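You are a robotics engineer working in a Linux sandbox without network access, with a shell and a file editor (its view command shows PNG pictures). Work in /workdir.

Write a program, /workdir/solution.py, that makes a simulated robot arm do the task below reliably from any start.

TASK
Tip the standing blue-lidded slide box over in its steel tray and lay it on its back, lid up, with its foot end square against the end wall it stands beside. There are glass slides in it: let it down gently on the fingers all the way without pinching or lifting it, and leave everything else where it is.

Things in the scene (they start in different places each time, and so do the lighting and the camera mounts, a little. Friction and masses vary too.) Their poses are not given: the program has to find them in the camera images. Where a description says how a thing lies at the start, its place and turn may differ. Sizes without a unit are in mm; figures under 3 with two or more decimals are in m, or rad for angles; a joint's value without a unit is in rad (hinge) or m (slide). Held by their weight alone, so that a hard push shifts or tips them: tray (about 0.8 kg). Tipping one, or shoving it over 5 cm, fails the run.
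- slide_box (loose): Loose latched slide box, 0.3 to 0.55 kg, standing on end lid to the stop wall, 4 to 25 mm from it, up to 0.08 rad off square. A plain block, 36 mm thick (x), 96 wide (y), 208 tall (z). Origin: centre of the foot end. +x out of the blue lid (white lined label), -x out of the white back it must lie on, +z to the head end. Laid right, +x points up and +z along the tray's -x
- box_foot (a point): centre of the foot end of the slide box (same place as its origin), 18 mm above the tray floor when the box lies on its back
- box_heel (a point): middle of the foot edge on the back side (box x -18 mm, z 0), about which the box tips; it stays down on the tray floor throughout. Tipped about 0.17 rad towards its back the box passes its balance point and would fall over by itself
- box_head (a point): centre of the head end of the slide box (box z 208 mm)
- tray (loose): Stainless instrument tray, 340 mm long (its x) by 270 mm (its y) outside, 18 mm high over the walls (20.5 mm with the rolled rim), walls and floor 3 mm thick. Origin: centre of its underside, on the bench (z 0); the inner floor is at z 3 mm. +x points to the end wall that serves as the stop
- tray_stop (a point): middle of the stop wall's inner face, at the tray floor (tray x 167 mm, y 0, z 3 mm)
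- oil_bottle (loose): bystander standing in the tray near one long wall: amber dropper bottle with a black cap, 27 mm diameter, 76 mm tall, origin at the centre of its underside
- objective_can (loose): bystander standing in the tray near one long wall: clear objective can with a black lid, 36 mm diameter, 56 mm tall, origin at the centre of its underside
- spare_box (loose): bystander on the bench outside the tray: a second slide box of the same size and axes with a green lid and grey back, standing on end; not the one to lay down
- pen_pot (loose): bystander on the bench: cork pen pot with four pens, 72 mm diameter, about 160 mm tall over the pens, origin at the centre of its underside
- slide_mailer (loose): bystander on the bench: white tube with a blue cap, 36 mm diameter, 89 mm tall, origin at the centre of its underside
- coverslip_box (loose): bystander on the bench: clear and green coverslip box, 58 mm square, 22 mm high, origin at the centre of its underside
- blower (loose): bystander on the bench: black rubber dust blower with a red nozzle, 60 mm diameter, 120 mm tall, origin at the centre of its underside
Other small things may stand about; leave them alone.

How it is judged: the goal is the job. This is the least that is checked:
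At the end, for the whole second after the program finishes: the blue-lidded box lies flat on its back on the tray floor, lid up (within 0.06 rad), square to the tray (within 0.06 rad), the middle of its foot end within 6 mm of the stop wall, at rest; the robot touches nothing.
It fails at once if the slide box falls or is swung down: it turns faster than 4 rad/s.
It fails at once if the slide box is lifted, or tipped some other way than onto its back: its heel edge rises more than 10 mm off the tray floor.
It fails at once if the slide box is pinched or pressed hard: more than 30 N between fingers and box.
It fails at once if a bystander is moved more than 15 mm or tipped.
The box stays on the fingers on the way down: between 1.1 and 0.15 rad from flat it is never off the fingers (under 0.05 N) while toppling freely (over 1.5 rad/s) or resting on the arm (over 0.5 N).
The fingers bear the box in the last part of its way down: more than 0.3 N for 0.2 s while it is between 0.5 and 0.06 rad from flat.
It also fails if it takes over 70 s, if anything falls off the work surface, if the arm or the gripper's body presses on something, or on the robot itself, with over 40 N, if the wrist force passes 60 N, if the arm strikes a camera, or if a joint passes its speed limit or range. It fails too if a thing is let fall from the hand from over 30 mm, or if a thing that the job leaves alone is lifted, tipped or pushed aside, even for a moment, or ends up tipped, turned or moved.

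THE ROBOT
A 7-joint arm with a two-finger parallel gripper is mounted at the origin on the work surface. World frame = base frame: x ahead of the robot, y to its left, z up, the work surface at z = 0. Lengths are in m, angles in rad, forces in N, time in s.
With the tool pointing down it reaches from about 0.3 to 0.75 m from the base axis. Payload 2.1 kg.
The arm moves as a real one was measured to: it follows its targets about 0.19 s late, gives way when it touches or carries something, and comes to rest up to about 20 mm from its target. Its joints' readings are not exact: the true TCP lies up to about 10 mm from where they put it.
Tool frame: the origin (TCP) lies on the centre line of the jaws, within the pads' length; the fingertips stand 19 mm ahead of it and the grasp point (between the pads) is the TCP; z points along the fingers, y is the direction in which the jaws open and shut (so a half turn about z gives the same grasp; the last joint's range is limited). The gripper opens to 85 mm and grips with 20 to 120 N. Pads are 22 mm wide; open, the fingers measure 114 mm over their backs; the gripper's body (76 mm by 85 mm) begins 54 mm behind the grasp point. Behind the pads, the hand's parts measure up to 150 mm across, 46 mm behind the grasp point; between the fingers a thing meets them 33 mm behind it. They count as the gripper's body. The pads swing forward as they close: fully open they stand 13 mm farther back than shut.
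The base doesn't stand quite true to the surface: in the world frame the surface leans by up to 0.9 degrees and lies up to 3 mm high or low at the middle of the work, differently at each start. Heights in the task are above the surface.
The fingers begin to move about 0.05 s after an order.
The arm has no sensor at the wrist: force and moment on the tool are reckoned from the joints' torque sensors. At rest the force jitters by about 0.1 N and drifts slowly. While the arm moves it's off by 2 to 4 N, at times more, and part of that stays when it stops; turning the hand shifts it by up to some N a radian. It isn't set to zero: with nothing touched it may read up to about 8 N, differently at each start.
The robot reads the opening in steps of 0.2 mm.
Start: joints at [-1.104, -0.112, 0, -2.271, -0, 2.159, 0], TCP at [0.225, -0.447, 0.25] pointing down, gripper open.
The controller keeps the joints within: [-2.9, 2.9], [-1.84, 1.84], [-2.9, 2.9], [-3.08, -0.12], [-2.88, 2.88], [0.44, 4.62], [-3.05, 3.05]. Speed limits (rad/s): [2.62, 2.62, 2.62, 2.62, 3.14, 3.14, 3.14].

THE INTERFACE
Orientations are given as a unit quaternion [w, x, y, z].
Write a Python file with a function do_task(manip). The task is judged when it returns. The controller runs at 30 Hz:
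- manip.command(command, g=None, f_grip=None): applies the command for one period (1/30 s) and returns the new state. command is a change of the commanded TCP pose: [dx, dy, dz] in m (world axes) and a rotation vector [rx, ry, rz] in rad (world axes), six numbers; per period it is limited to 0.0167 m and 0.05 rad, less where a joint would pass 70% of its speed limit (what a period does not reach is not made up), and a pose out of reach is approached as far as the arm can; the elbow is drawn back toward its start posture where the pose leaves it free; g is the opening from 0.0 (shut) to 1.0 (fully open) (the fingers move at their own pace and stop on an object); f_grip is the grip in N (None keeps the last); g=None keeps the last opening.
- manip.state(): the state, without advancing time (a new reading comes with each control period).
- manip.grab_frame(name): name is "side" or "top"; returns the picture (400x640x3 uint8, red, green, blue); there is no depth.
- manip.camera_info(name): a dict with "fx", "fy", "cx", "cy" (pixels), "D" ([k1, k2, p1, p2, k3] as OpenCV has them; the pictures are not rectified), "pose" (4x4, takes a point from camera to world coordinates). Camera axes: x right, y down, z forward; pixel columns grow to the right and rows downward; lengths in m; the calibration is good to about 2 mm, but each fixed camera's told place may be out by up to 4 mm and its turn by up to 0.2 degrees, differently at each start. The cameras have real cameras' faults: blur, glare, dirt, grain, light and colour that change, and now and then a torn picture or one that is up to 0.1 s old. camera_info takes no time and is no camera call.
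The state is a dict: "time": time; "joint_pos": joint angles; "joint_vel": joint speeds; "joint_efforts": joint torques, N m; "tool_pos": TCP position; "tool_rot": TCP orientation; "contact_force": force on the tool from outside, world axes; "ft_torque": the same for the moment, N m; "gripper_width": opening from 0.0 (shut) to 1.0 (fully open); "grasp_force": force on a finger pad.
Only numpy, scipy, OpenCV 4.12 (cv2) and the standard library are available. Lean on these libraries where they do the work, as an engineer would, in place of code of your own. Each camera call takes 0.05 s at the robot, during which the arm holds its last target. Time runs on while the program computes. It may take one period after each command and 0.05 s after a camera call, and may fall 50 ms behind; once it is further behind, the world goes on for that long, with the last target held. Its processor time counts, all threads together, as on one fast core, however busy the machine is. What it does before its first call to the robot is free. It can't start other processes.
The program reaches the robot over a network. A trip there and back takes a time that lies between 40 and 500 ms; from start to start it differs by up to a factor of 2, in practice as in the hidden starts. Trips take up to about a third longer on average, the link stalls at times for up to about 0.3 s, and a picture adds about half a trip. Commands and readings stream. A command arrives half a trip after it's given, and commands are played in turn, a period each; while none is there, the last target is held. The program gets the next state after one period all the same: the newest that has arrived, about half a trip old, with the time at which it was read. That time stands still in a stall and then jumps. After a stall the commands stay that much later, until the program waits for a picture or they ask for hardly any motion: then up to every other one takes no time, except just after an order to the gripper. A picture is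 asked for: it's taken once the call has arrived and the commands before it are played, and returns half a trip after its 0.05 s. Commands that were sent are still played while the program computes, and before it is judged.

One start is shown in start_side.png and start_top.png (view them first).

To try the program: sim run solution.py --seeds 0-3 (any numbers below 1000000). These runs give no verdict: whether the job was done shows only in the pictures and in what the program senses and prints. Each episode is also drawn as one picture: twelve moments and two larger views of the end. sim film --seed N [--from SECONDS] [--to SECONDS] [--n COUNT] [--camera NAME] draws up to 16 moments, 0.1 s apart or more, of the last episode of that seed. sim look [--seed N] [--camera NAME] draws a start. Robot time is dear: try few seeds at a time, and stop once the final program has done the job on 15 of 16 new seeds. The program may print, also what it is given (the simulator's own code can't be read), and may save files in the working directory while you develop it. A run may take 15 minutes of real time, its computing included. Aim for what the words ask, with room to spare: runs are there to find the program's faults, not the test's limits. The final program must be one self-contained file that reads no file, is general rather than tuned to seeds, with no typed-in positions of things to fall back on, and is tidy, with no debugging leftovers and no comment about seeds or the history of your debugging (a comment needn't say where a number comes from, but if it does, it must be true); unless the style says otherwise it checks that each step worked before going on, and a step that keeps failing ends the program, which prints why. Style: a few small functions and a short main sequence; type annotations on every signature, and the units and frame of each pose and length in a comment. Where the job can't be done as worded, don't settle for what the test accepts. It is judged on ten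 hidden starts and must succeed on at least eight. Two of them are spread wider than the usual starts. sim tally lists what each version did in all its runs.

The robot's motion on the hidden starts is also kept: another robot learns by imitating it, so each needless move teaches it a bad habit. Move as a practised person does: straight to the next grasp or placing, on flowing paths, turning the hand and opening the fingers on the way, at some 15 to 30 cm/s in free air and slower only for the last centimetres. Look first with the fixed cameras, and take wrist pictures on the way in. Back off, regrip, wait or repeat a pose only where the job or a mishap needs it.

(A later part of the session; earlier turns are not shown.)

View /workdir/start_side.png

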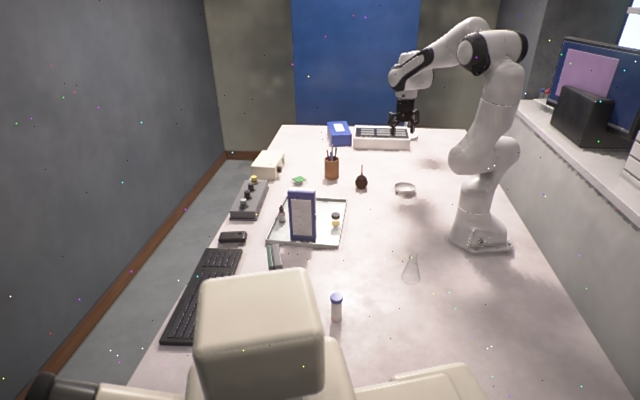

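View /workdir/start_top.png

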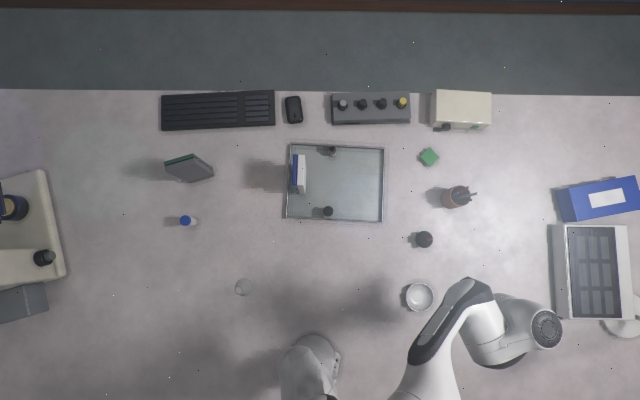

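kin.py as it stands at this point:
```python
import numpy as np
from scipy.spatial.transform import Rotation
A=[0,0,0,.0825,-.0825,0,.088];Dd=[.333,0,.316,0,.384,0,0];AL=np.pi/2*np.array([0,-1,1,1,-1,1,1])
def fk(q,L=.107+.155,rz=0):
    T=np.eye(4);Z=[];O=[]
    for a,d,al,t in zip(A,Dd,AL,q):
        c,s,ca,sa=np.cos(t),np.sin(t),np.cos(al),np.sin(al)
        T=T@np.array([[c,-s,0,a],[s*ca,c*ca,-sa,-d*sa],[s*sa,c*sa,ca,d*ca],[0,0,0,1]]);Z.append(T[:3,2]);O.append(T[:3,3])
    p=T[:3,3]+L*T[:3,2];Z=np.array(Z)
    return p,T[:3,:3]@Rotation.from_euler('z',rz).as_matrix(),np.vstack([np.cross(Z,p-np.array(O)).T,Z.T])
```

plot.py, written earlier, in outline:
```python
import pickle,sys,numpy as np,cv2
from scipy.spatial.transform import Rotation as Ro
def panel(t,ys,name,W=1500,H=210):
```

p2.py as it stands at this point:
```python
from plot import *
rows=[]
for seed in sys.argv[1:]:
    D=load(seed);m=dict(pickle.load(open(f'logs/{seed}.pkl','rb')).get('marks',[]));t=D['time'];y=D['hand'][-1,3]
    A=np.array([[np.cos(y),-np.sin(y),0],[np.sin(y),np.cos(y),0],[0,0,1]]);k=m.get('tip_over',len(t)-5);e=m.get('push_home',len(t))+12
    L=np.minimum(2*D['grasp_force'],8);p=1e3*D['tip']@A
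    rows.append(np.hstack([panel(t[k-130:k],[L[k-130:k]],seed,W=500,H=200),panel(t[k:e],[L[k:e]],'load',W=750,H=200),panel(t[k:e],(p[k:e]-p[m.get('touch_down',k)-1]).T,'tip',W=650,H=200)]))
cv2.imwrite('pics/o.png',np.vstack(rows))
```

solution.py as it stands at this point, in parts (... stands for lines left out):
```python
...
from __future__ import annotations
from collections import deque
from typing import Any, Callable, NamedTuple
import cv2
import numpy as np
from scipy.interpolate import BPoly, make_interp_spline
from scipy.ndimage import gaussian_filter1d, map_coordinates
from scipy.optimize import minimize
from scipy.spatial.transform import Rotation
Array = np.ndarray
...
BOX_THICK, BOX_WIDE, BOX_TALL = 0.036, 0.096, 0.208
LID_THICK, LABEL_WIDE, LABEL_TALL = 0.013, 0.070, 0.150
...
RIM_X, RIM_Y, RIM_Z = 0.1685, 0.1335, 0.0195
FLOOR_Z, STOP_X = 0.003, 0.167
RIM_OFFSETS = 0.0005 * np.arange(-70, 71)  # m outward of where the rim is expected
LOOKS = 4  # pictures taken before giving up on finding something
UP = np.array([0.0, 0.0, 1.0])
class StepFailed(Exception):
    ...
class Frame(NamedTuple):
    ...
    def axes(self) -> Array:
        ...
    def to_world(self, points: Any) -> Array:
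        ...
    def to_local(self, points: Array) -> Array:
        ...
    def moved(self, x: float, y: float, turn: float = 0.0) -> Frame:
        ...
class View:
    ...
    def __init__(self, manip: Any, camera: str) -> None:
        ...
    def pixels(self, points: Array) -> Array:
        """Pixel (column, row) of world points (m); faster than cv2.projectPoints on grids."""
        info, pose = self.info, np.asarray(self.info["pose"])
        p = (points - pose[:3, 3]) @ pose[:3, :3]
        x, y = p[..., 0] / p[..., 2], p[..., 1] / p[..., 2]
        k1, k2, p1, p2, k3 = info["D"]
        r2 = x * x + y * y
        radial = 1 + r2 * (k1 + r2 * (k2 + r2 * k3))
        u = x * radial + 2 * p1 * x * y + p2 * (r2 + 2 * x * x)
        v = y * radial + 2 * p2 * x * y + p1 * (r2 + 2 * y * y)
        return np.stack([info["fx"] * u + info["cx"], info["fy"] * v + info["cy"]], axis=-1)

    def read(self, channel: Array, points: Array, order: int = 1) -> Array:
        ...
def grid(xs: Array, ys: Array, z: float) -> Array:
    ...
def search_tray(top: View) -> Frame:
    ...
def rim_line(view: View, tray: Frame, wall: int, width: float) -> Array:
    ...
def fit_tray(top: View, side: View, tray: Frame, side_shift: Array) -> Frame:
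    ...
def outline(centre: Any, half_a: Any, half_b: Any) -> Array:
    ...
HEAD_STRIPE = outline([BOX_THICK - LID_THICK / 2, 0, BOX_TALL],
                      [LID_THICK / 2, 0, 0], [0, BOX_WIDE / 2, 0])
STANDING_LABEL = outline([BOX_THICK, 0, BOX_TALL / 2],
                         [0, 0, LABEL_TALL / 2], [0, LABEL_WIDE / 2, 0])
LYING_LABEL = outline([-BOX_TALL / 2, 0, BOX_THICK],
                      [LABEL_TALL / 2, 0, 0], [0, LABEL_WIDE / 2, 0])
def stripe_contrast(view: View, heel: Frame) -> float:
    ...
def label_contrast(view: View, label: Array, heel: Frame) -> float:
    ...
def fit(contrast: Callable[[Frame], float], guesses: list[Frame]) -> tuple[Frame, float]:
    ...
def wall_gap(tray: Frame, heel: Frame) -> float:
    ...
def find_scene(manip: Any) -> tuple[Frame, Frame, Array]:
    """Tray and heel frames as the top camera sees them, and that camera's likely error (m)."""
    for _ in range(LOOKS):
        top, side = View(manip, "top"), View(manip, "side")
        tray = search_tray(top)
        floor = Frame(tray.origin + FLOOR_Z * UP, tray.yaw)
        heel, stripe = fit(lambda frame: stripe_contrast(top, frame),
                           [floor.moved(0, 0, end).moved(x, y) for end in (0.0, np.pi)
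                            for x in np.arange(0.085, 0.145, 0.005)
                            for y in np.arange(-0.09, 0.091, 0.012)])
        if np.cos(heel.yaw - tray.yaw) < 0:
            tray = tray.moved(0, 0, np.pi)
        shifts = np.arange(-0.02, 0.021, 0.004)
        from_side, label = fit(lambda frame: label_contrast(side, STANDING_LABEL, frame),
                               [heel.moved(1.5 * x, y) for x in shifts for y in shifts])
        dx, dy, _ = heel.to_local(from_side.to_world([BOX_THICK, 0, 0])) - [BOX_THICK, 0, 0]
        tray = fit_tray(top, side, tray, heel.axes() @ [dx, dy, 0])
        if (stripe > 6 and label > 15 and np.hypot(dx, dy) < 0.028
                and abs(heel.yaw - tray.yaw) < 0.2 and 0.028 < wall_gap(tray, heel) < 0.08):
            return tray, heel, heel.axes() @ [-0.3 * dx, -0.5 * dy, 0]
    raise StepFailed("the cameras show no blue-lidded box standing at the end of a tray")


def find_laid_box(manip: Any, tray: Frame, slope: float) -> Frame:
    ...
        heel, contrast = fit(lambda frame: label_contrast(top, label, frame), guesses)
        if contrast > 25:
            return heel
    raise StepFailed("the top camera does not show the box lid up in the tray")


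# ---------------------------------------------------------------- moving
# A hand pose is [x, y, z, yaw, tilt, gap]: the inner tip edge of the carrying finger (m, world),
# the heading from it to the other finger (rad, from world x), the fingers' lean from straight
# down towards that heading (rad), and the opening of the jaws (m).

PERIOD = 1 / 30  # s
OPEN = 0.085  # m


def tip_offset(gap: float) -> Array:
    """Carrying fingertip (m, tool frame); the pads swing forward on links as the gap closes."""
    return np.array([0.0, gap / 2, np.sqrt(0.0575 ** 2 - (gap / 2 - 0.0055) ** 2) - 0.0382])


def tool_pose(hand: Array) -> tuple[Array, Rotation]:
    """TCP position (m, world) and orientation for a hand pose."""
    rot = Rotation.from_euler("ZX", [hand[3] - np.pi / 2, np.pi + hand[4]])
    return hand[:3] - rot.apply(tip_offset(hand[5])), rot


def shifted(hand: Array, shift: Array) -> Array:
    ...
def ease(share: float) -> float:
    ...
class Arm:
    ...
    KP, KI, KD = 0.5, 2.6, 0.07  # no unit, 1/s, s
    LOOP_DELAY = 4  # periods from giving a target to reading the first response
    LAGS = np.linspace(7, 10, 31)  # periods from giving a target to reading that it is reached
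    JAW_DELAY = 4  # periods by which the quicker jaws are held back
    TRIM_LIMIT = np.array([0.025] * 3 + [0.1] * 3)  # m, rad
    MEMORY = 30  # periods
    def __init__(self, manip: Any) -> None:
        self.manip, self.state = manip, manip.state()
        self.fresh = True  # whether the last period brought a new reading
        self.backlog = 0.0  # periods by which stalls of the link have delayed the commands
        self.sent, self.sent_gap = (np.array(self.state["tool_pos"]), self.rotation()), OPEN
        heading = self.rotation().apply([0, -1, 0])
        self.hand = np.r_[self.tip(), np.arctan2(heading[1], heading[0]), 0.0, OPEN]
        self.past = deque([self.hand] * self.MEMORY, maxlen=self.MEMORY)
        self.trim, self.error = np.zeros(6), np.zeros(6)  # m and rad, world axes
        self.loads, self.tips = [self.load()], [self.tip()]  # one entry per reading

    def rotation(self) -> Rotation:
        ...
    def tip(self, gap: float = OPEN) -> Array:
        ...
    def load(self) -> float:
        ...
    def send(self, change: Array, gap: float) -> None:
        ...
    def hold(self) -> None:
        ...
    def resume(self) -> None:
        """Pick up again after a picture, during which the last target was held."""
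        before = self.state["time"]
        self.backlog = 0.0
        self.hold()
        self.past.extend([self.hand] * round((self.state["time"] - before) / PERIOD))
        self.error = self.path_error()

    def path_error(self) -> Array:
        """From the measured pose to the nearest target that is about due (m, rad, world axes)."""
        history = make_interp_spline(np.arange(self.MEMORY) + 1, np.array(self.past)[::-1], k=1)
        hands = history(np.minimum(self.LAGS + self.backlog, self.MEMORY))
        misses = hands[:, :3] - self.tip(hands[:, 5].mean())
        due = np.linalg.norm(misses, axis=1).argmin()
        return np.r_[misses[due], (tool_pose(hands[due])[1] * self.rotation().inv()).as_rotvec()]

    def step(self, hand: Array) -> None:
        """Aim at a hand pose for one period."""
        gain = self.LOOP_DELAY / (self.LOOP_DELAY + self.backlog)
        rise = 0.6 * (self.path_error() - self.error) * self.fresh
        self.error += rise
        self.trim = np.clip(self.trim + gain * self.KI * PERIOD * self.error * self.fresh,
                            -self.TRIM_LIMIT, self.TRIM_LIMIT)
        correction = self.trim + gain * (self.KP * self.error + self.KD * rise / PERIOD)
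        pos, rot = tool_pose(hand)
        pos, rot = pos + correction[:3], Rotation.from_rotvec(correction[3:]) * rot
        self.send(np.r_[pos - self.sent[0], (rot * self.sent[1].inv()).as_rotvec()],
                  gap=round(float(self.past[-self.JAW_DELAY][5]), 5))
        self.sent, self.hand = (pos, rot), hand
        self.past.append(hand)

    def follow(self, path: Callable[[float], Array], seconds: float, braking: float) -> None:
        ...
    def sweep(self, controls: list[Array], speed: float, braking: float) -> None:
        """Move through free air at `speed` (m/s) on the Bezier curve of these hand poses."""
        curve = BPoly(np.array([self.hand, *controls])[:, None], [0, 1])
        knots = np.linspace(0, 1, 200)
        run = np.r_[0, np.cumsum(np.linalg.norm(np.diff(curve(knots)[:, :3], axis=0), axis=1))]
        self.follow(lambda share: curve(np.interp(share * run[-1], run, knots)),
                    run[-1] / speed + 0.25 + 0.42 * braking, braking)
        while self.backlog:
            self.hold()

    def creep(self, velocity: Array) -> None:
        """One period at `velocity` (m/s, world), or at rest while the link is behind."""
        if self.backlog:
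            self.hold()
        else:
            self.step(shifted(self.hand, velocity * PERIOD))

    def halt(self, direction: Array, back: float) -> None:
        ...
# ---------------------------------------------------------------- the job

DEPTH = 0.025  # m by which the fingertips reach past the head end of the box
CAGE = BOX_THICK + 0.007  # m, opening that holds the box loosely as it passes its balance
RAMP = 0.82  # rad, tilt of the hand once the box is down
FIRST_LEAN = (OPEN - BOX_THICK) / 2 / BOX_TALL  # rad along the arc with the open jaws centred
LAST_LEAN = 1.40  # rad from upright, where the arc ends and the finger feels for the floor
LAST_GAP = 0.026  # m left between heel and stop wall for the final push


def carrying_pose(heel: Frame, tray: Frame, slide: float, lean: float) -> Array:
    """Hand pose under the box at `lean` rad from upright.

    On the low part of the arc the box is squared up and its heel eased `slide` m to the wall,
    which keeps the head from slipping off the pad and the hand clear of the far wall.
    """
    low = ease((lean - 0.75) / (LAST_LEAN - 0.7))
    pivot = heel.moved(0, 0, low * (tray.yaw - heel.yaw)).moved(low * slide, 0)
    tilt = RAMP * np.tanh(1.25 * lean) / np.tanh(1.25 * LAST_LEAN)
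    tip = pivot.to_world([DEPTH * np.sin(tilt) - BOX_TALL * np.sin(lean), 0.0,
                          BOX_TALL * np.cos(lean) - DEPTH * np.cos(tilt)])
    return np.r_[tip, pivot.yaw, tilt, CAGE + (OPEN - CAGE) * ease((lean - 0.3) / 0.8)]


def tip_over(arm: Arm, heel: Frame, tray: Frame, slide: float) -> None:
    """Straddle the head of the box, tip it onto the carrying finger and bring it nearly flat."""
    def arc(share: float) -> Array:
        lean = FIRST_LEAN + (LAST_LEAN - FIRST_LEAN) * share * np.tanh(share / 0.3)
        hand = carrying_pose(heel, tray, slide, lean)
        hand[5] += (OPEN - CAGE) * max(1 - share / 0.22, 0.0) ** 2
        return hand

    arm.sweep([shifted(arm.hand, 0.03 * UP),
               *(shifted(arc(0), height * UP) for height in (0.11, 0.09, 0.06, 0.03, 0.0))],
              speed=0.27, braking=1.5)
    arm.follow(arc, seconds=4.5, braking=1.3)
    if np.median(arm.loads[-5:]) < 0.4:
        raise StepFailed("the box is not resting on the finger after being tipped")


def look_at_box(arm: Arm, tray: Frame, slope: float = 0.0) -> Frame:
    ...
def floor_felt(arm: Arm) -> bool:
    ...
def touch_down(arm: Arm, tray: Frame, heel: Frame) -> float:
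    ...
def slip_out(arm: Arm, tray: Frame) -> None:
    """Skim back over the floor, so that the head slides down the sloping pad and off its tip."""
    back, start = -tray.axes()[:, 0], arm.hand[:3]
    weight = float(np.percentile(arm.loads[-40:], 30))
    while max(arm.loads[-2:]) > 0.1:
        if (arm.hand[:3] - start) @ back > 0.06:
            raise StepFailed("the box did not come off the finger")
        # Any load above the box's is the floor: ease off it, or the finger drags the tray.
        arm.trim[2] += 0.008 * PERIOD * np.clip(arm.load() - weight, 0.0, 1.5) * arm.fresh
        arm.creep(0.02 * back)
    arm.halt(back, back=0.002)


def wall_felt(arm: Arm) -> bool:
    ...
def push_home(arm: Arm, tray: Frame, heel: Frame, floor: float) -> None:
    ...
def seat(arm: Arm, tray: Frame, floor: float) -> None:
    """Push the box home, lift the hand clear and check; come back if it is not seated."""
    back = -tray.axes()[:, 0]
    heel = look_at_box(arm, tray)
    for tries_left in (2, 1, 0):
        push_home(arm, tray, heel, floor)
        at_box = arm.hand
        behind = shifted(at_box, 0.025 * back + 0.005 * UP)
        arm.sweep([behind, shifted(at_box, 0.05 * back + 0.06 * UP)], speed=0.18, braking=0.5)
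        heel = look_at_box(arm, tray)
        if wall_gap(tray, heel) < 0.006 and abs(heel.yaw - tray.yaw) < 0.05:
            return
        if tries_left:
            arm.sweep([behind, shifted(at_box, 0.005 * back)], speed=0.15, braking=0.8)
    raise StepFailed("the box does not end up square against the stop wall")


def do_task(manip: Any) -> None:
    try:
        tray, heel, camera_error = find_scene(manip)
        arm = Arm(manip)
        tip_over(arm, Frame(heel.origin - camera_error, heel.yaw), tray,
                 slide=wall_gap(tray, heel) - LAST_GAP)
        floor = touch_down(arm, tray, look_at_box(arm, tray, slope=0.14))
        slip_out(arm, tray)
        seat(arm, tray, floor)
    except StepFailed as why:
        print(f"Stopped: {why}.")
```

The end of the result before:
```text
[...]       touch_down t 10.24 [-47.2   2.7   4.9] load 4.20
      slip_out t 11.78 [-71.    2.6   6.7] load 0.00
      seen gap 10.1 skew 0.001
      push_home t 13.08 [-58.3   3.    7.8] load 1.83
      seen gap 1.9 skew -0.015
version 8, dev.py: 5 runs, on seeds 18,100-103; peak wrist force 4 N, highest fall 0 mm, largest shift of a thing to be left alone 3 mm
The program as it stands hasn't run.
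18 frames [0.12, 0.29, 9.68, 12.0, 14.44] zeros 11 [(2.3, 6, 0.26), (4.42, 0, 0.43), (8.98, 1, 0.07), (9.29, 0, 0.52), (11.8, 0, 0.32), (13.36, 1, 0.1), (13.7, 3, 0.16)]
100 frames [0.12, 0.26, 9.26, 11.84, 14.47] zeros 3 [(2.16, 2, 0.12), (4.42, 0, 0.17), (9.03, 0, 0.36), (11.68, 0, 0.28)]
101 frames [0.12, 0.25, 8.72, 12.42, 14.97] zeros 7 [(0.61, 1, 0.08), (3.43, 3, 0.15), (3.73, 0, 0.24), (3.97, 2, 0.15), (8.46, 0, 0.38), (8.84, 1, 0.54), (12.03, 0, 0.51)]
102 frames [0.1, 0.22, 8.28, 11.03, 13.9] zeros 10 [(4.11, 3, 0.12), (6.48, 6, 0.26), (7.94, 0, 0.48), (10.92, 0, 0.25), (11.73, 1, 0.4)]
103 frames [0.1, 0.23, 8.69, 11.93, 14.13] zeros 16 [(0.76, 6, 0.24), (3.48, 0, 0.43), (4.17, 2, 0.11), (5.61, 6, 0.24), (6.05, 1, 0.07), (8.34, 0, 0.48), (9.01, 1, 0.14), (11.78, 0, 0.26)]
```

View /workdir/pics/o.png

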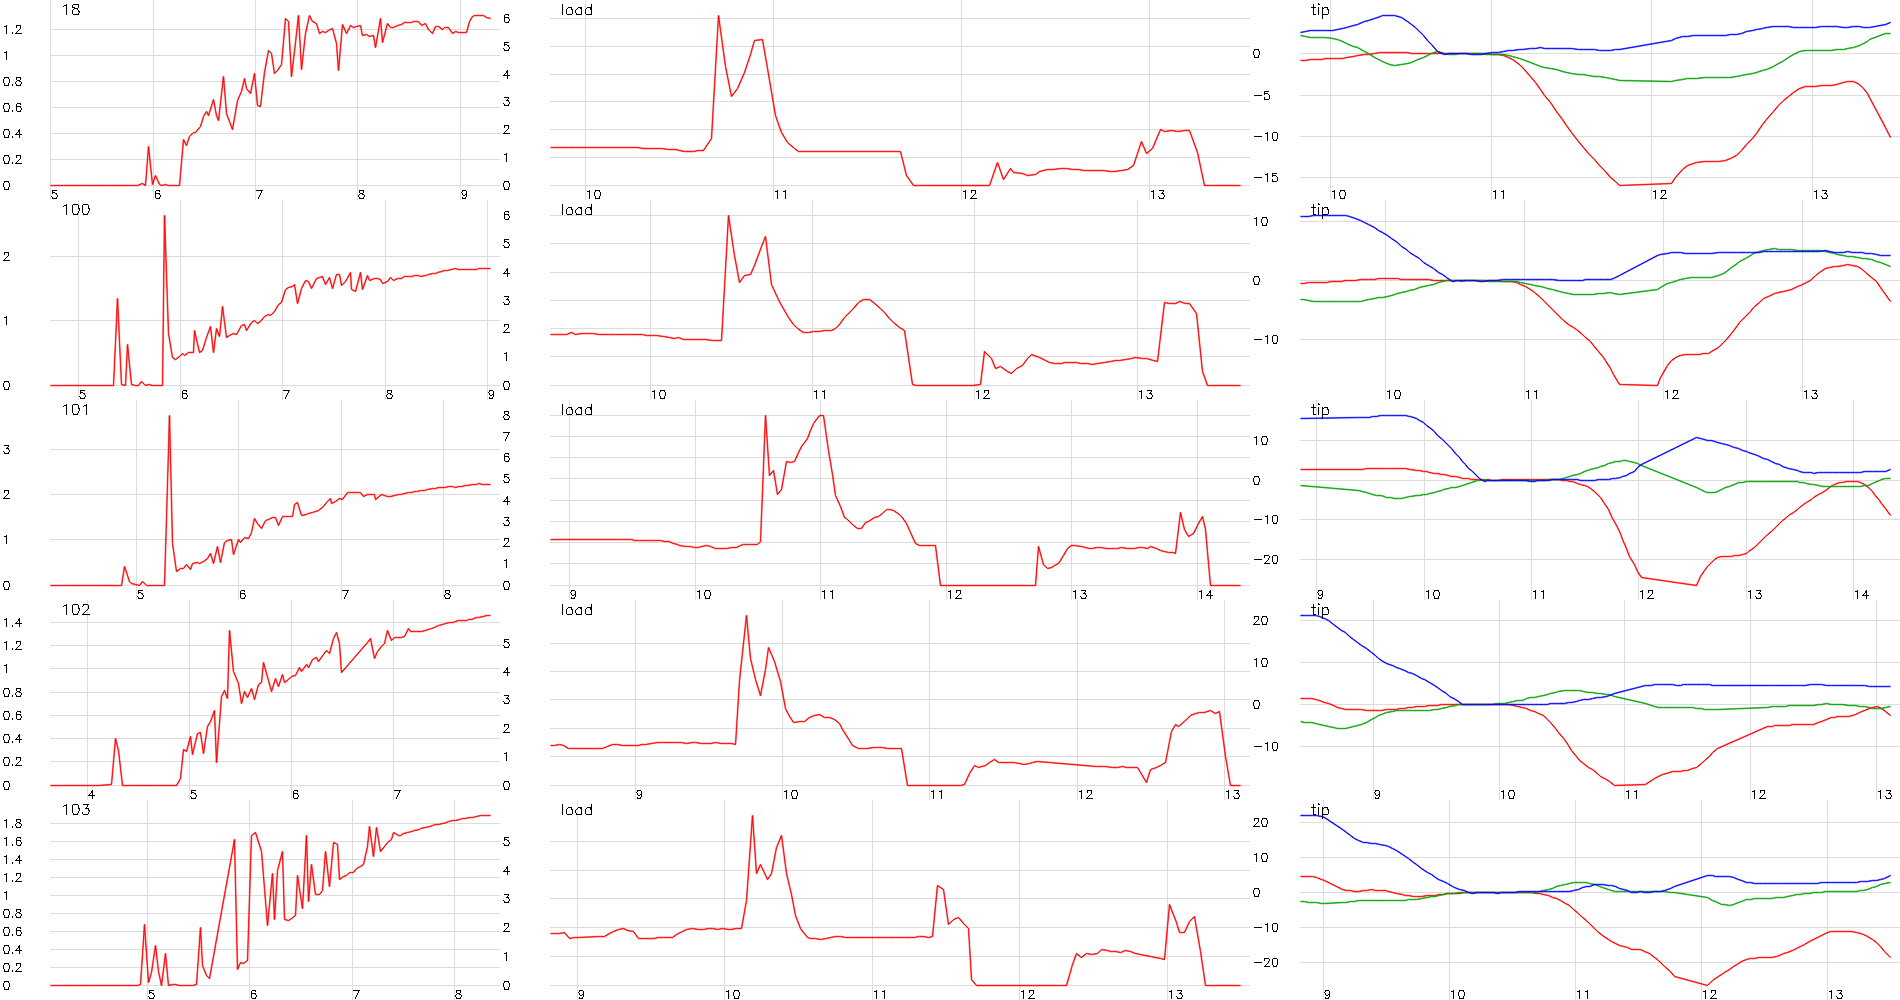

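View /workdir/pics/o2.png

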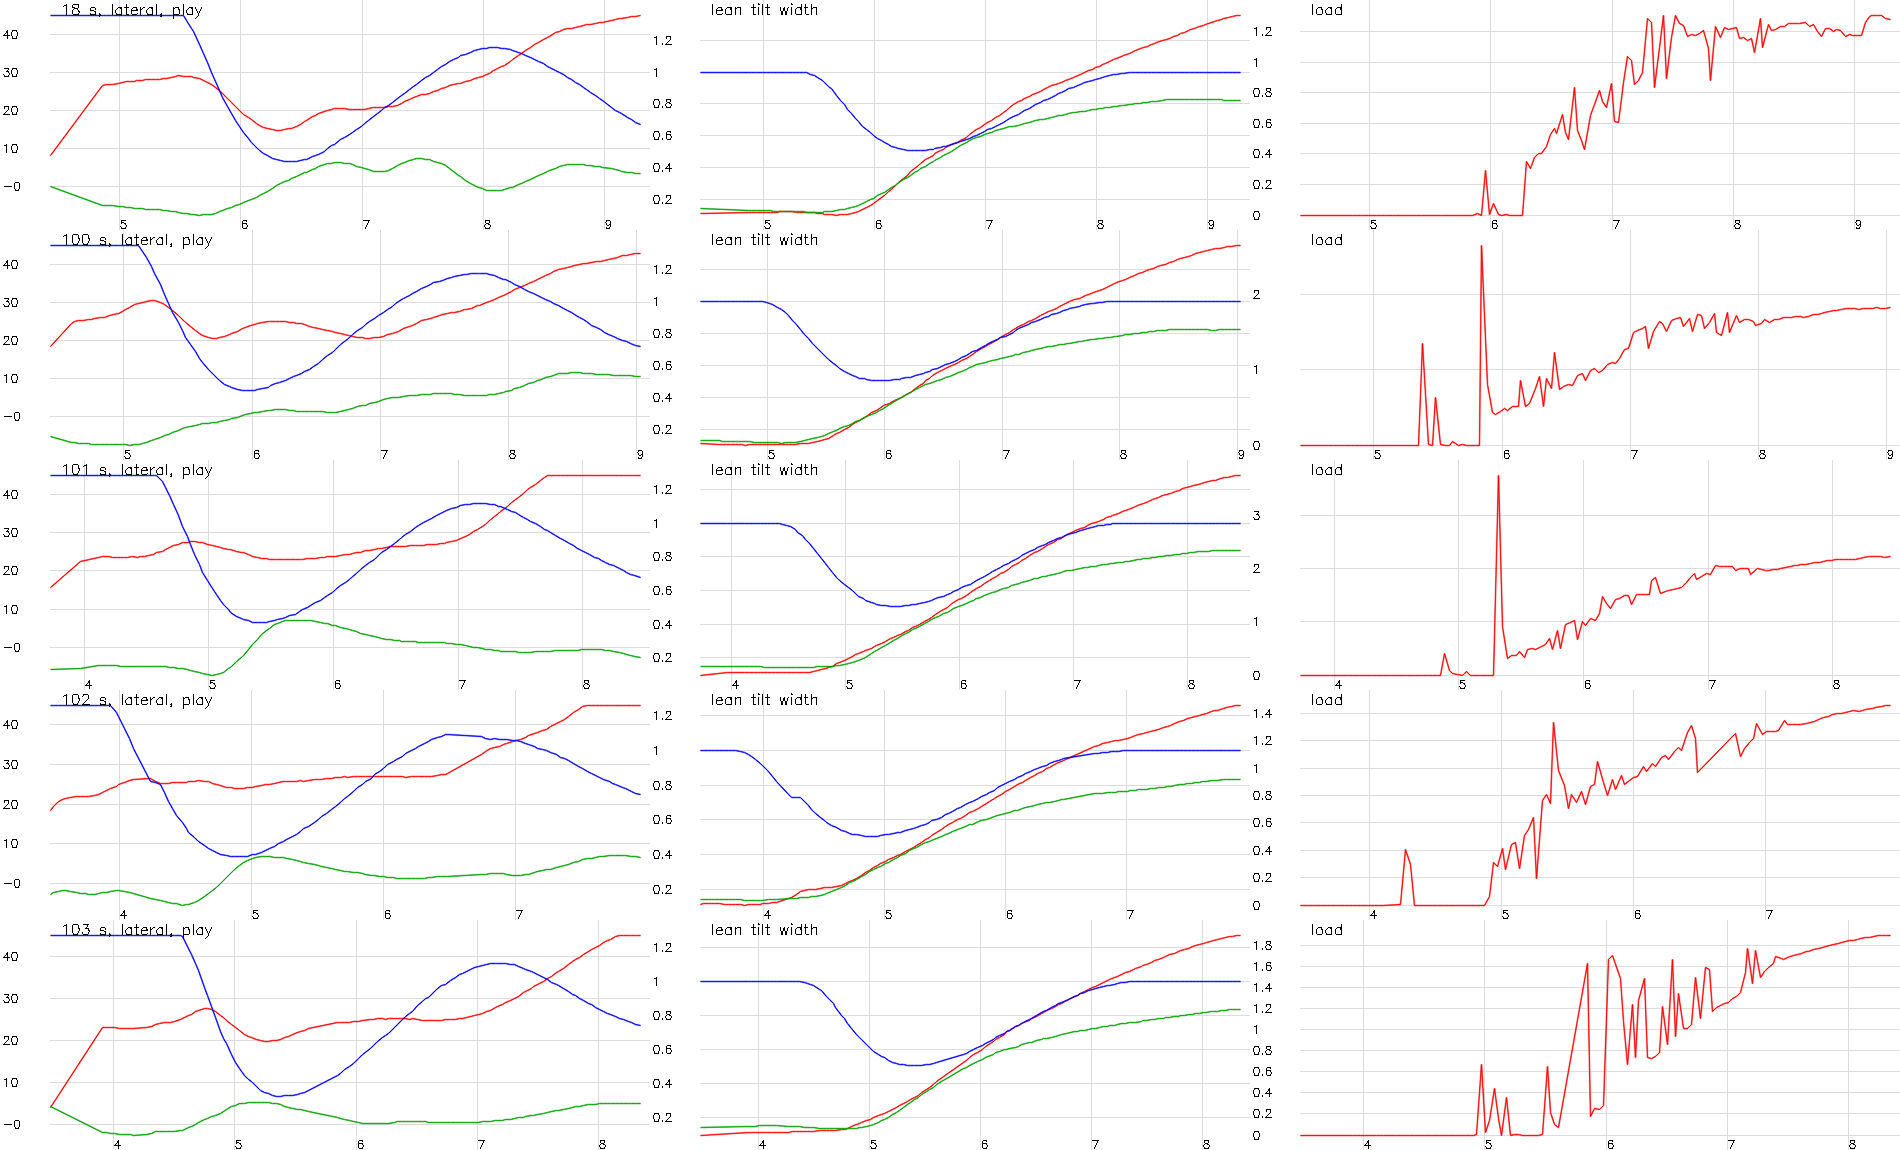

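```bash
cd /workdir; python3 - <<'E'
s=open('part_motion.py').read()
def rep(a,b):
    global s
    assert a in s,a
    s=s.replace(a,b)
rep('''        self.fresh = True  # whether the last period brought a new reading
        self.backlog = 0.0  # periods by which stalls of the link have delayed the commands
        self.sent, self.sent_gap = (np.array(self.state["tool_pos"]), self.rotation()), OPEN
''','''        self.silence = 0  # periods since the last new reading
        self.backlog = 0  # periods by which stalls of the link have delayed the commands
        self.sent = np.array(self.state["tool_pos"]), self.rotation()  # TCP target (m, world)
''')
a=s.index('    def send(');b=s.index('    def path_error')
s=s[:a]+'''    def record(self, state: dict[str, Any]) -> None:
        """Take in the state that a command returned."""
        self.silence = 0 if state["time"] > self.state["time"] else self.silence + 1
        self.state, self.backlog = state, max(self.backlog, self.silence)
        if not self.silence:
            self.loads.append(self.load())
            self.tips.append(self.tip())

    def resume(self) -> None:
        """Pick up again after a picture, during which the last target was held."""
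        before, self.backlog = self.state["time"], 0
        self.record(self.manip.command(np.zeros(6)))
        self.past.extend([self.hand] * round((self.state["time"] - before) / PERIOD))
        self.error = self.path_error()

    def catch_up(self) -> None:
        """After a stall, wait for a picture: it comes once the delayed commands are played."""
        if self.backlog > 2:
            self.manip.grab_frame("top")
            self.resume()

'''+s[b:]
rep('''        rise = 0.6 * (self.path_error() - self.error) * self.fresh
        self.error += rise
        self.trim = np.clip(self.trim + gain * self.KI * PERIOD * self.error * self.fresh,
                            -self.TRIM_LIMIT, self.TRIM_LIMIT)
''','''        rise = np.zeros(6)
        if not self.silence:
            rise = 0.6 * (self.path_error() - self.error)
            self.error += rise
            self.trim = np.clip(self.trim + gain * self.KI * PERIOD * self.error,
                                -self.TRIM_LIMIT, self.TRIM_LIMIT)
''')
a=s.index('        self.send(np.r_');b=s.index('        self.sent, self.hand =')
s=s[:a]+'''        change = np.r_[pos - self.sent[0], (rot * self.sent[1].inv()).as_rotvec()]
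        opening = round(float(self.past[-self.JAW_DELAY][5]) / OPEN, 4)
        self.record(self.manip.command(change, g=opening, f_grip=20))
'''+s[b:]
rep('''        while self.backlog:
            self.hold()
''','')
rep('''or at rest while the link is behind."""
        if self.backlog:
            self.hold()
        else:
            self.step(shifted(self.hand, velocity * PERIOD))
''','''or at rest while no readings come."""
        self.catch_up()
        self.step(self.hand if self.silence else shifted(self.hand, velocity * PERIOD))
''')
rep("speed=0.27, braking=1.5)\n","speed=0.27, braking=1.5)\n    arm.catch_up()\n")
rep(" * arm.fresh","")
open('part_motion.py','w').write(s)
s=open('part_vision.py').read()
rep("for end in (0.0, np.pi)","for end in (0.0, -np.pi)");rep("tray.moved(0, 0, np.pi)","tray.moved(0, 0, -np.pi)")
open('part_vision.py','w').write(s)
E
cat part_vision.py part_motion.py > solution.py
cat > reach.py <<'E'
from kin import *
from solution import *
from plot import load
np.set_printoptions(precision=2,suppress=True,linewidth=150)
for s in (1,12,14,18,100,102):
    q=load(s)['joint_pos'];print(s,q[-60])
q0=np.array([-1.104,-.112,0,-2.271,0,2.159,0]);lo=np.array([-2.9,-1.84,-2.9,-3.08,-2.88,.44,-3.05]);hi=np.array([2.9,1.84,2.9,-.12,2.88,4.62,3.05])
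def run(x,y,yaw):
    tray=Frame(np.array([x,y,.003]),yaw);heel=tray.moved(.115,0);q=q0.copy();h0=np.array([.187,-.466,.245,.467,0,.085]);h1=carrying_pose(heel,tray,.02,.12)
    H=list(np.linspace(h0,h1,25))+[carrying_pose(heel,tray,.02,l) for l in np.linspace(.12,1.5,30)];H.append(shifted(H[-1],-.03*tray.axes()[:,0]));worst=0;m=9
    for h in H:
        p,R=tool_pose(h)
        for i in range(6):
            pp,RR,J=fk(q,.2614);e=np.r_[p-pp,(R*Rotation.from_matrix(RR).inv()).as_rotvec()];Ji=J.T@np.linalg.inv(J@J.T+1e-4*np.eye(6))
            q=np.clip(q+Ji@e+(i==0)*.15*(np.eye(7)-Ji@J)@(q0-q),lo,hi)
        worst=max(worst,np.linalg.norm(e[:3]));m=min(m,(q-lo).min(),(hi-q).min())
    print(x,y,yaw,'err %.1f margin %.2f'%(1e3*worst,m),q)
run(.629,.087,1.99);run(.45,.139,1.44)
for x in (.38,.63,.68):
  for y in (-.18,.18):
    for yaw in (1.0,1.57,2.0,2.2): run(x,y,yaw)
E
python3 reach.py
```

```text
1 [-0.36  0.97  0.26 -1.31  0.45  1.75 -0.79]
12 [-0.11  0.32  0.05 -2.45  1.3   2.3  -1.08]
14 [-0.66  0.76  0.18 -1.67  0.4   1.73 -1.05]
18 [-0.4   0.55  0.26 -2.08  1.03  2.32 -0.83]
100 [-0.38  0.5   0.27 -2.17  1.12  2.36 -0.88]
102 [-0.73  0.46  0.14 -2.2   0.7   2.05 -1.09]
0.629 0.087 1.99 err 0.0 margin 0.50 [-0.53  1.12  0.54 -1.19  0.2   1.74 -0.65]
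0.45 0.139 1.44 err 0.0 margin 0.33 [-0.72  0.39  0.57 -2.48  1.1   2.43 -1.04]
0.38 -0.18 1.0 err 0.0 margin 0.49 [-1.13  0.37  0.2  -2.41  0.89  2.18 -1.12]
0.38 -0.18 1.57 err 0.0 margin 0.40 [-1.14  0.59  0.33 -2.03  0.38  1.93 -1.07]
0.38 -0.18 2.0 err 0.0 margin 0.33 [-1.03  0.74  0.38 -1.77  0.11  1.72 -1.13]
0.38 -0.18 2.2 err 0.0 margin 0.31 [-0.96  0.8   0.39 -1.67  0.    1.63 -1.19]
0.38 0.18 1.0 err 0.0 margin 0.21 [-0.48  0.12  0.57 -2.86  2.09  2.46 -1.4 ]
0.38 0.18 1.57 err 0.0 margin 0.21 [-0.61  0.3   0.55 -2.61  1.16  2.39 -1.14]
0.38 0.18 2.0 err 0.0 margin 0.16 [-0.69  0.5   0.64 -2.36  0.56  2.25 -0.95]
0.38 0.18 2.2 err 0.0 margin 0.13 [-0.67  0.59  0.66 -2.22  0.35  2.14 -0.9 ]
0.63 -0.18 1.0 err 0.0 margin 0.76 [-1.08  0.8   0.54 -1.82  0.64  2.34 -0.6 ]
0.63 -0.18 1.57 err 0.0 margin 0.67 [-0.85  1.17  0.45 -1.03  0.27  1.67 -0.66]
0.63 -0.18 2.0 err 169.2 margin 0.29 [-1.    0.69  0.47 -1.97  0.05  1.89 -0.87]
0.63 -0.18 2.2 err 266.4 margin 0.00 [-1.56  0.48  0.56 -2.88  0.22  2.2  -0.57]
0.63 0.18 1.0 err 0.0 margin 0.56 [-1.    1.01  1.05 -2.31  0.28  3.22 -0.07]
0.63 0.18 1.57 err 0.0 margin 0.50 [-0.67  0.88  0.71 -1.83  0.44  2.39 -0.49]
0.63 0.18 2.0 err 0.0 margin 0.45 [-0.44  1.1   0.58 -1.27  0.22  1.86 -0.58]
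0.63 0.18 2.2 err 0.0 margin 0.44 [-0.28  1.28  0.53 -0.85  0.15  1.56 -0.64]
0.68 -0.18 1.0 err 0.0 margin 0.78 [-1.02  0.91  0.55 -1.65  0.57  2.32 -0.49]
0.68 -0.18 1.57 err 15.2 margin 0.49 [-0.77  1.35  0.51 -0.71  0.18  1.55 -0.56]
0.68 -0.18 2.0 err 449.0 margin 0.00 [-1.09  0.63  0.3  -1.76 -0.15  1.61 -0.91]
0.68 -0.18 2.2 err 629.3 margin 0.00 [-2.9  -0.89  2.55 -1.85 -1.95  4.62  1.52]
0.68 0.18 1.0 err 0.0 margin 0.60 [-0.88  1.01  0.99 -2.13  0.36  3.12 -0.11]
0.68 0.18 1.57 err 0.0 margin 0.54 [-0.58  0.98  0.66 -1.6   0.39  2.3  -0.42]
0.68 0.18 2.0 err 0.0 margin 0.50 [-0.29  1.33  0.53 -0.77  0.21  1.64 -0.52]
0.68 0.18 2.2 err 52.6 margin 0.01 [-0.1   1.63  0.62 -0.13  0.01  1.23 -0.58]
```

```bash
cd /workdir; python3 - <<'E'
import pickle,cv2,numpy as np
r=[]
for s in (14,102,103):
    F=pickle.load(open(f'logs/{s}.pkl','rb'))['frames']
    r.append(np.hstack([cv2.resize(F[i][2][110:290,260:520,::-1],None,fx=2.5,fy=2.5,interpolation=cv2.INTER_CUBIC) for i in (0,-2)]))
cv2.imwrite('pics/o.png',np.vstack(r))
E
```

View /workdir/pics/o.png

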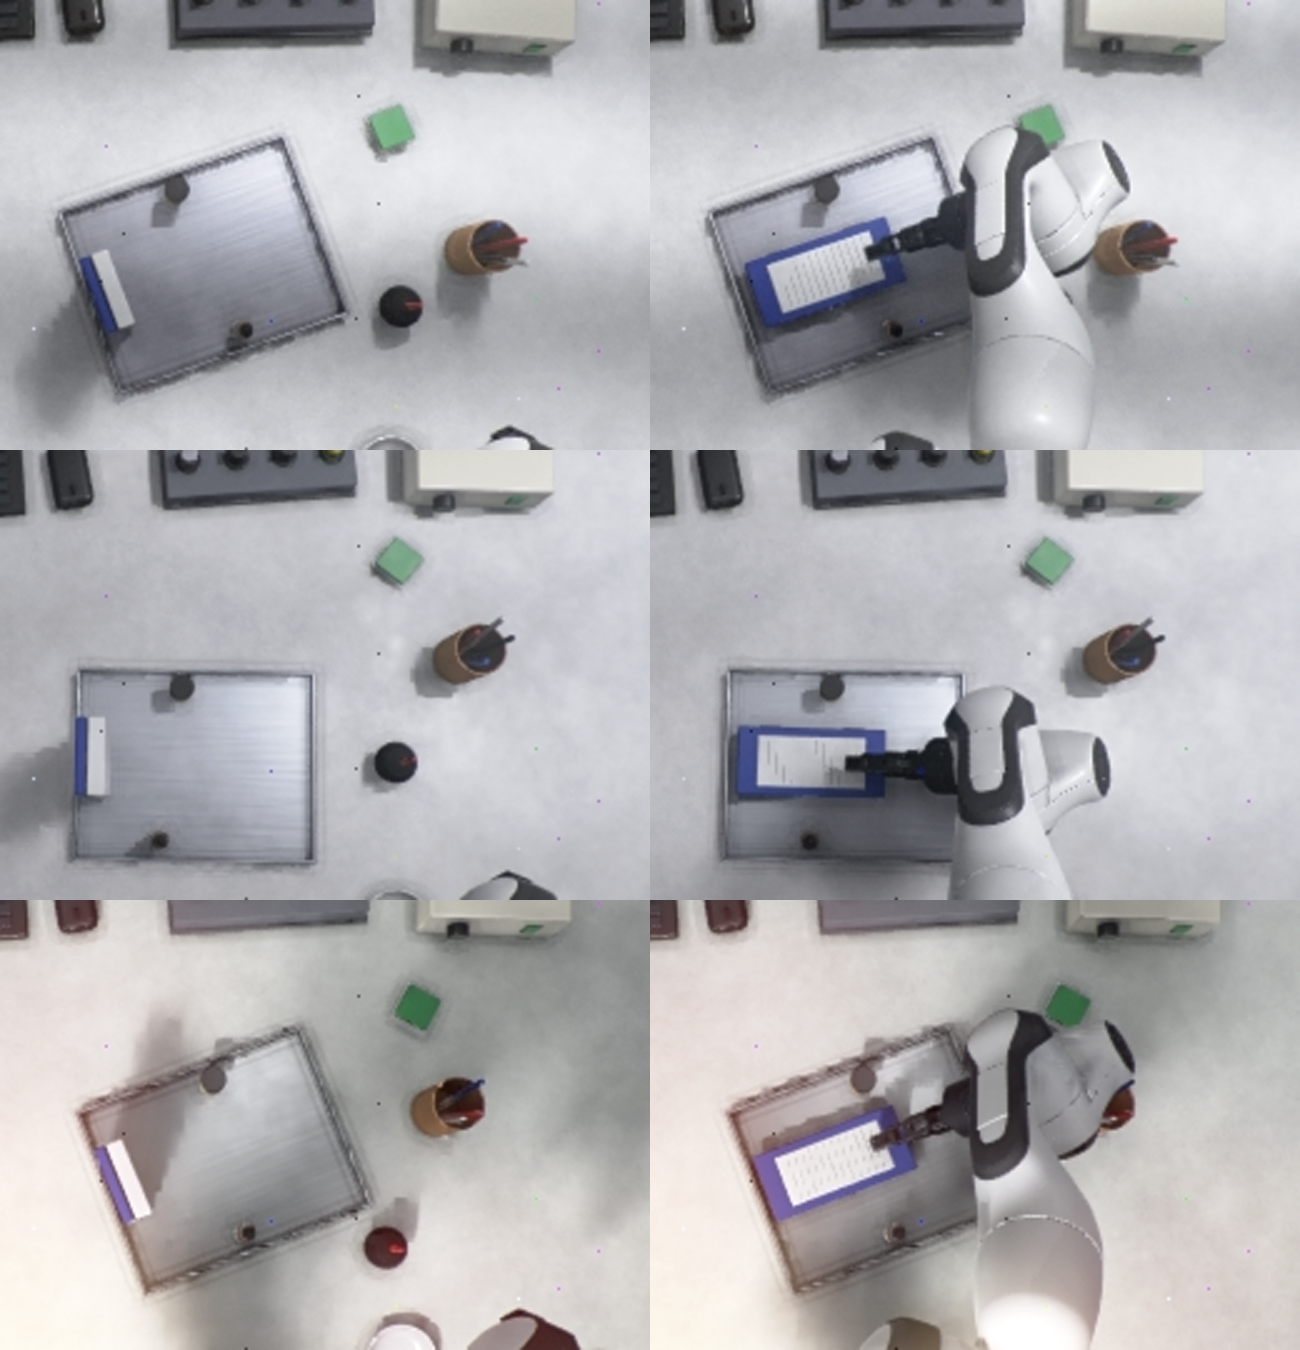

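```bash
cd /workdir; cat > torn.py <<'E'
import pickle,glob,numpy as np,cv2
n=0
def chk(a,b,name):
    global n;n+=1
    a,b=[cv2.GaussianBlur(cv2.cvtColor(x,cv2.COLOR_RGB2GRAY).astype(np.float32),(0,0),1) for x in (a,b)]
    a,b=[cv2.Sobel(x,-1,1,0) for x in (a,b)];sh=np.arange(-30,31)
    c=np.array([(a*np.roll(b,s,1))[:,30:240 if 'logs' in name else 600].reshape(20,20,-1).sum((1,2)) for s in sh]);d=sh[c.argmax(0)][4:15]
    if (abs(d)>0).sum()>1: print(name,d)
for f in glob.glob('data/s*'):
    d=pickle.load(open(f,'rb'))
    for c in ('top','side'):
        for k in (1,2): chk(d[c][0],d[c][k],f'{f} {c} {k}')
for f in glob.glob('logs/*'):
    F=pickle.load(open(f,'rb'))['frames']
    for k in range(2,len(F)): chk(F[0][2],F[k][2],f'{f} {k}')
print(n)
E
python3 torn.py; python3 - <<'E'
from plot import *
from kin import *
for s in (1,14,103,3):
    q=load(s)['joint_pos'];q=q[q[:,3].argmax()];print(q[3],np.linalg.norm(fk(q,0)[0]-[0,0,.333]))
E
```

```text
logs/100.pkl 2 [ 0  0  0  0 -1 -1  0  0  0  0  0]
logs/100.pkl 4 [  0   0   0   0  -1 -15   0   0   0   0   0]
74
-1.2124722045208094 0.7488822426099627
-1.6044707507108333 0.6785959244111788
-1.5144870598138898 0.6953719037099195
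-1.810686386743802 0.6410577673171132
```

```bash
cd /workdir; python3 - <<'E'
s=open('part_motion.py').read()
def rep(a,b):
    global s
    assert a in s,a
    s=s.replace(a,b)
a=s.index('# A hand pose');b=s.index('PERIOD =')
s=s[:a]+'''# A hand pose is [x, y, z, yaw, tilt, swing, gap]: the inner tip edge of the carrying finger
# (m, world), the heading from it to the other finger (rad, from world x), the fingers' lean from
# straight down towards that heading (rad), their turn within the plane of the pads (rad), and
# the opening of the jaws (m).

'''+s[b:]
s=s.replace("hand[5]","hand[6]").replace("hands[:, 5]","hands[:, 6]").replace("JAW_DELAY][5]","JAW_DELAY][6]")
rep('"ZX", [hand[3] - np.pi / 2, np.pi + hand[4]]','"ZXY", [hand[3] - np.pi / 2, np.pi + hand[4], hand[5]]')
rep("heading[0]), 0.0, OPEN]","heading[0]), 0.0, 0.0, OPEN]")
rep("OPEN = 0.085  # m\n","OPEN = 0.085  # m\nSHOULDER = np.array([0.0, 0.0, 0.333])  # m, world\nWRIST = np.array([0.0, 0.0, -0.261])  # m, tool frame\nREACH = 0.765  # m from shoulder to wrist with the elbow still well bent\n")
rep("slide: float, lean: float) -> Array:\n    \"\"\"Hand pose under the box at `lean` rad from upright.","slide: float, swing: float, lean: float) -> Array:\n    \"\"\"Hand pose, with the given swing (rad), under the box at `lean` rad from upright.")
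rep("pivot.yaw, tilt, CAGE","pivot.yaw, tilt, swing, CAGE")
rep('''def tip_over(''','''def least_swing(heel: Frame, tray: Frame) -> float:
    """Smallest swing of the hand (rad) that keeps the wrist in reach when the box is down."""
    def overreach(swing: float) -> float:
        pos, rot = tool_pose(carrying_pose(heel, tray, 0.0, swing, np.pi / 2))
        return max(float(np.linalg.norm(pos + rot.apply(WRIST) - SHOULDER)) - REACH, 0.0)

    return min(sorted(0.05 * np.arange(-9, 10), key=abs), key=overreach)


def tip_over(''')
rep('''nearly flat."""
    def arc''','''nearly flat."""
    swing = least_swing(heel, tray)

    def arc''')
rep("carrying_pose(heel, tray, slide, lean)","carrying_pose(heel, tray, slide, swing, lean)")
rep("0.025 * back + 0.005 * UP","0.022 * back + 0.005 * UP");rep("0.05 * back + 0.06 * UP","0.035 * back + 0.06 * UP")
rep('''def do_task(manip: Any) -> None:
''','''def do_task(manip: Any) -> None:
    """Find the box, let it down on one finger and seat it against the stop wall."""
''')
rep("# m left between heel and stop wall for the final push","# m planned between heel and stop wall at the end of the arc")
open('part_motion.py','w').write(s)
s=open('part_vision.py').read()
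rep("; faster than cv2.projectPoints on grids."," in an array of any shape.")
a=s.index('        info, pose = self.info');b=s.index('    def read(')
print(s[a:b])
open('part_vision.py','w').write(s)
E
python3 - <<'E'
import cv2,numpy as np,time
P=np.random.rand(63001,3)+1;t=time.process_time();cv2.projectPoints(P,np.zeros(3),np.zeros(3),np.eye(3),np.ones(5)*.01);print(time.process_time()-t)
E
cat part_vision.py part_motion.py > solution.py
sed -i 's/\.467,0,\.085\]);h1=carrying_pose(heel,tray,.02,.12)/.467,0,0,.085]);sw=least_swing(heel,tray);h1=carrying_pose(heel,tray,.02,sw,.12)/; s/tray,.02,l)/tray,.02,sw,l)/; s/print(x,y,yaw,/print(x,y,yaw,round(sw,2),/' reach.py; python3 reach.py | tail -16
(cat solution.py part_log.py; echo "REACH=0.66") > dev.py; sim run dev.py --seeds 1; mv logs/new.pkl logs/1.pkl; python3 p2.py 1; python3 -c "
from plot import *;print(load(1)['hand'][-1])"; sim tally | tail -2
```

View /workdir/pics/o.png

```text
        info, pose = self.info, np.asarray(self.info["pose"])
        p = (points - pose[:3, 3]) @ pose[:3, :3]
        x, y = p[..., 0] / p[..., 2], p[..., 1] / p[..., 2]
        k1, k2, p1, p2, k3 = info["D"]
        r2 = x * x + y * y
        radial = 1 + r2 * (k1 + r2 * (k2 + r2 * k3))
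        u = x * radial + 2 * p1 * x * y + p2 * (r2 + 2 * x * x)
        v = y * radial + 2 * p2 * x * y + p1 * (r2 + 2 * y * y)
        return np.stack([info["fx"] * u + info["cx"], info["fy"] * v + info["cy"]], axis=-1)


0.020843849999999997
0.63 -0.18 1.0 0.0 err 0.0 margin 0.76 [-1.08  0.8   0.54 -1.82  0.64  2.34 -0.6 ]
0.63 -0.18 1.57 0.05 err 0.0 margin 0.70 [-0.89  1.12  0.46 -1.14  0.29  1.76 -0.68]
0.63 -0.18 2.0 0.45 err 0.0 margin 0.50 [-0.91  1.22  0.53 -1.04  0.32  1.74 -0.95]
0.63 -0.18 2.2 0.45 err 14.1 margin 0.00 [-0.65  1.66  0.62 -0.12  0.12  1.22 -0.93]
0.63 0.18 1.0 0.0 err 0.0 margin 0.56 [-1.    1.01  1.05 -2.31  0.28  3.22 -0.07]
0.63 0.18 1.57 0.0 err 0.0 margin 0.50 [-0.67  0.88  0.71 -1.83  0.44  2.39 -0.49]
0.63 0.18 2.0 0.0 err 0.0 margin 0.45 [-0.44  1.1   0.58 -1.27  0.22  1.86 -0.58]
0.63 0.18 2.2 0.1 err 0.0 margin 0.40 [-0.38  1.18  0.57 -1.1   0.19  1.75 -0.67]
0.68 -0.18 1.0 0.0 err 0.0 margin 0.78 [-1.02  0.91  0.55 -1.65  0.57  2.32 -0.49]
0.68 -0.18 1.57 0.25 err 0.0 margin 0.67 [-0.92  1.13  0.52 -1.2   0.38  1.98 -0.7 ]
0.68 -0.18 2.0 0.45 err 11.2 margin 0.42 [-0.81  1.42  0.62 -0.68  0.19  1.62 -0.84]
0.68 -0.18 2.2 0.45 err 130.1 margin 0.00 [-0.94  1.22  0.64 -1.08  0.06  1.66 -0.92]
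0.68 0.18 1.0 0.0 err 0.0 margin 0.60 [-0.88  1.01  0.99 -2.13  0.36  3.12 -0.11]
0.68 0.18 1.57 0.0 err 0.0 margin 0.54 [-0.58  0.98  0.66 -1.6   0.39  2.3  -0.42]
0.68 0.18 2.0 0.15 err 0.0 margin 0.45 [-0.44  1.16  0.6  -1.18  0.26  1.95 -0.59]
0.68 0.18 2.2 0.35 err 0.0 margin 0.36 [-0.46  1.2   0.64 -1.17  0.27  1.99 -0.73]
seed 1: ran (15.65 s, 0.41 s of it while the program computed)
  peaks (forces smoothed over 0.04 s; joint_speed as a share of its limit): {'wrist_N': 2.28, 'joint_speed': 0.26}
  printed:
    scene [0.629 0.087] yaw 1.99 gap 21.5 skew -0.021 [-0.4  1.2]
      tip_over t 8.72 [-45.6   6.3  23.5] load 1.76
      seen gap 15.1 skew 0.012
      touch_down t 10.18 [-48.5   8.    8.8] load 3.00
      slip_out t 11.86 [-76.7   6.9  11.1] load 0.00
      seen gap 16.8 skew -0.013
      push_home t 13.22 [-59.1   5.4  10.8] load 1.72
      seen gap 2.6 skew -0.030
seed 1 drawn, picture: /workdir/pics/film_29_1.png
1 run
[ 0.66231717 -0.00400476  0.07358545  1.98964695  0.81959453  0.45
  0.085     ]
version 9, dev.py: 1 runs, on seeds 1; peak wrist force 2 N, highest fall 0 mm, largest shift of a thing to be left alone 0 mm
The program as it stands hasn't run.
```

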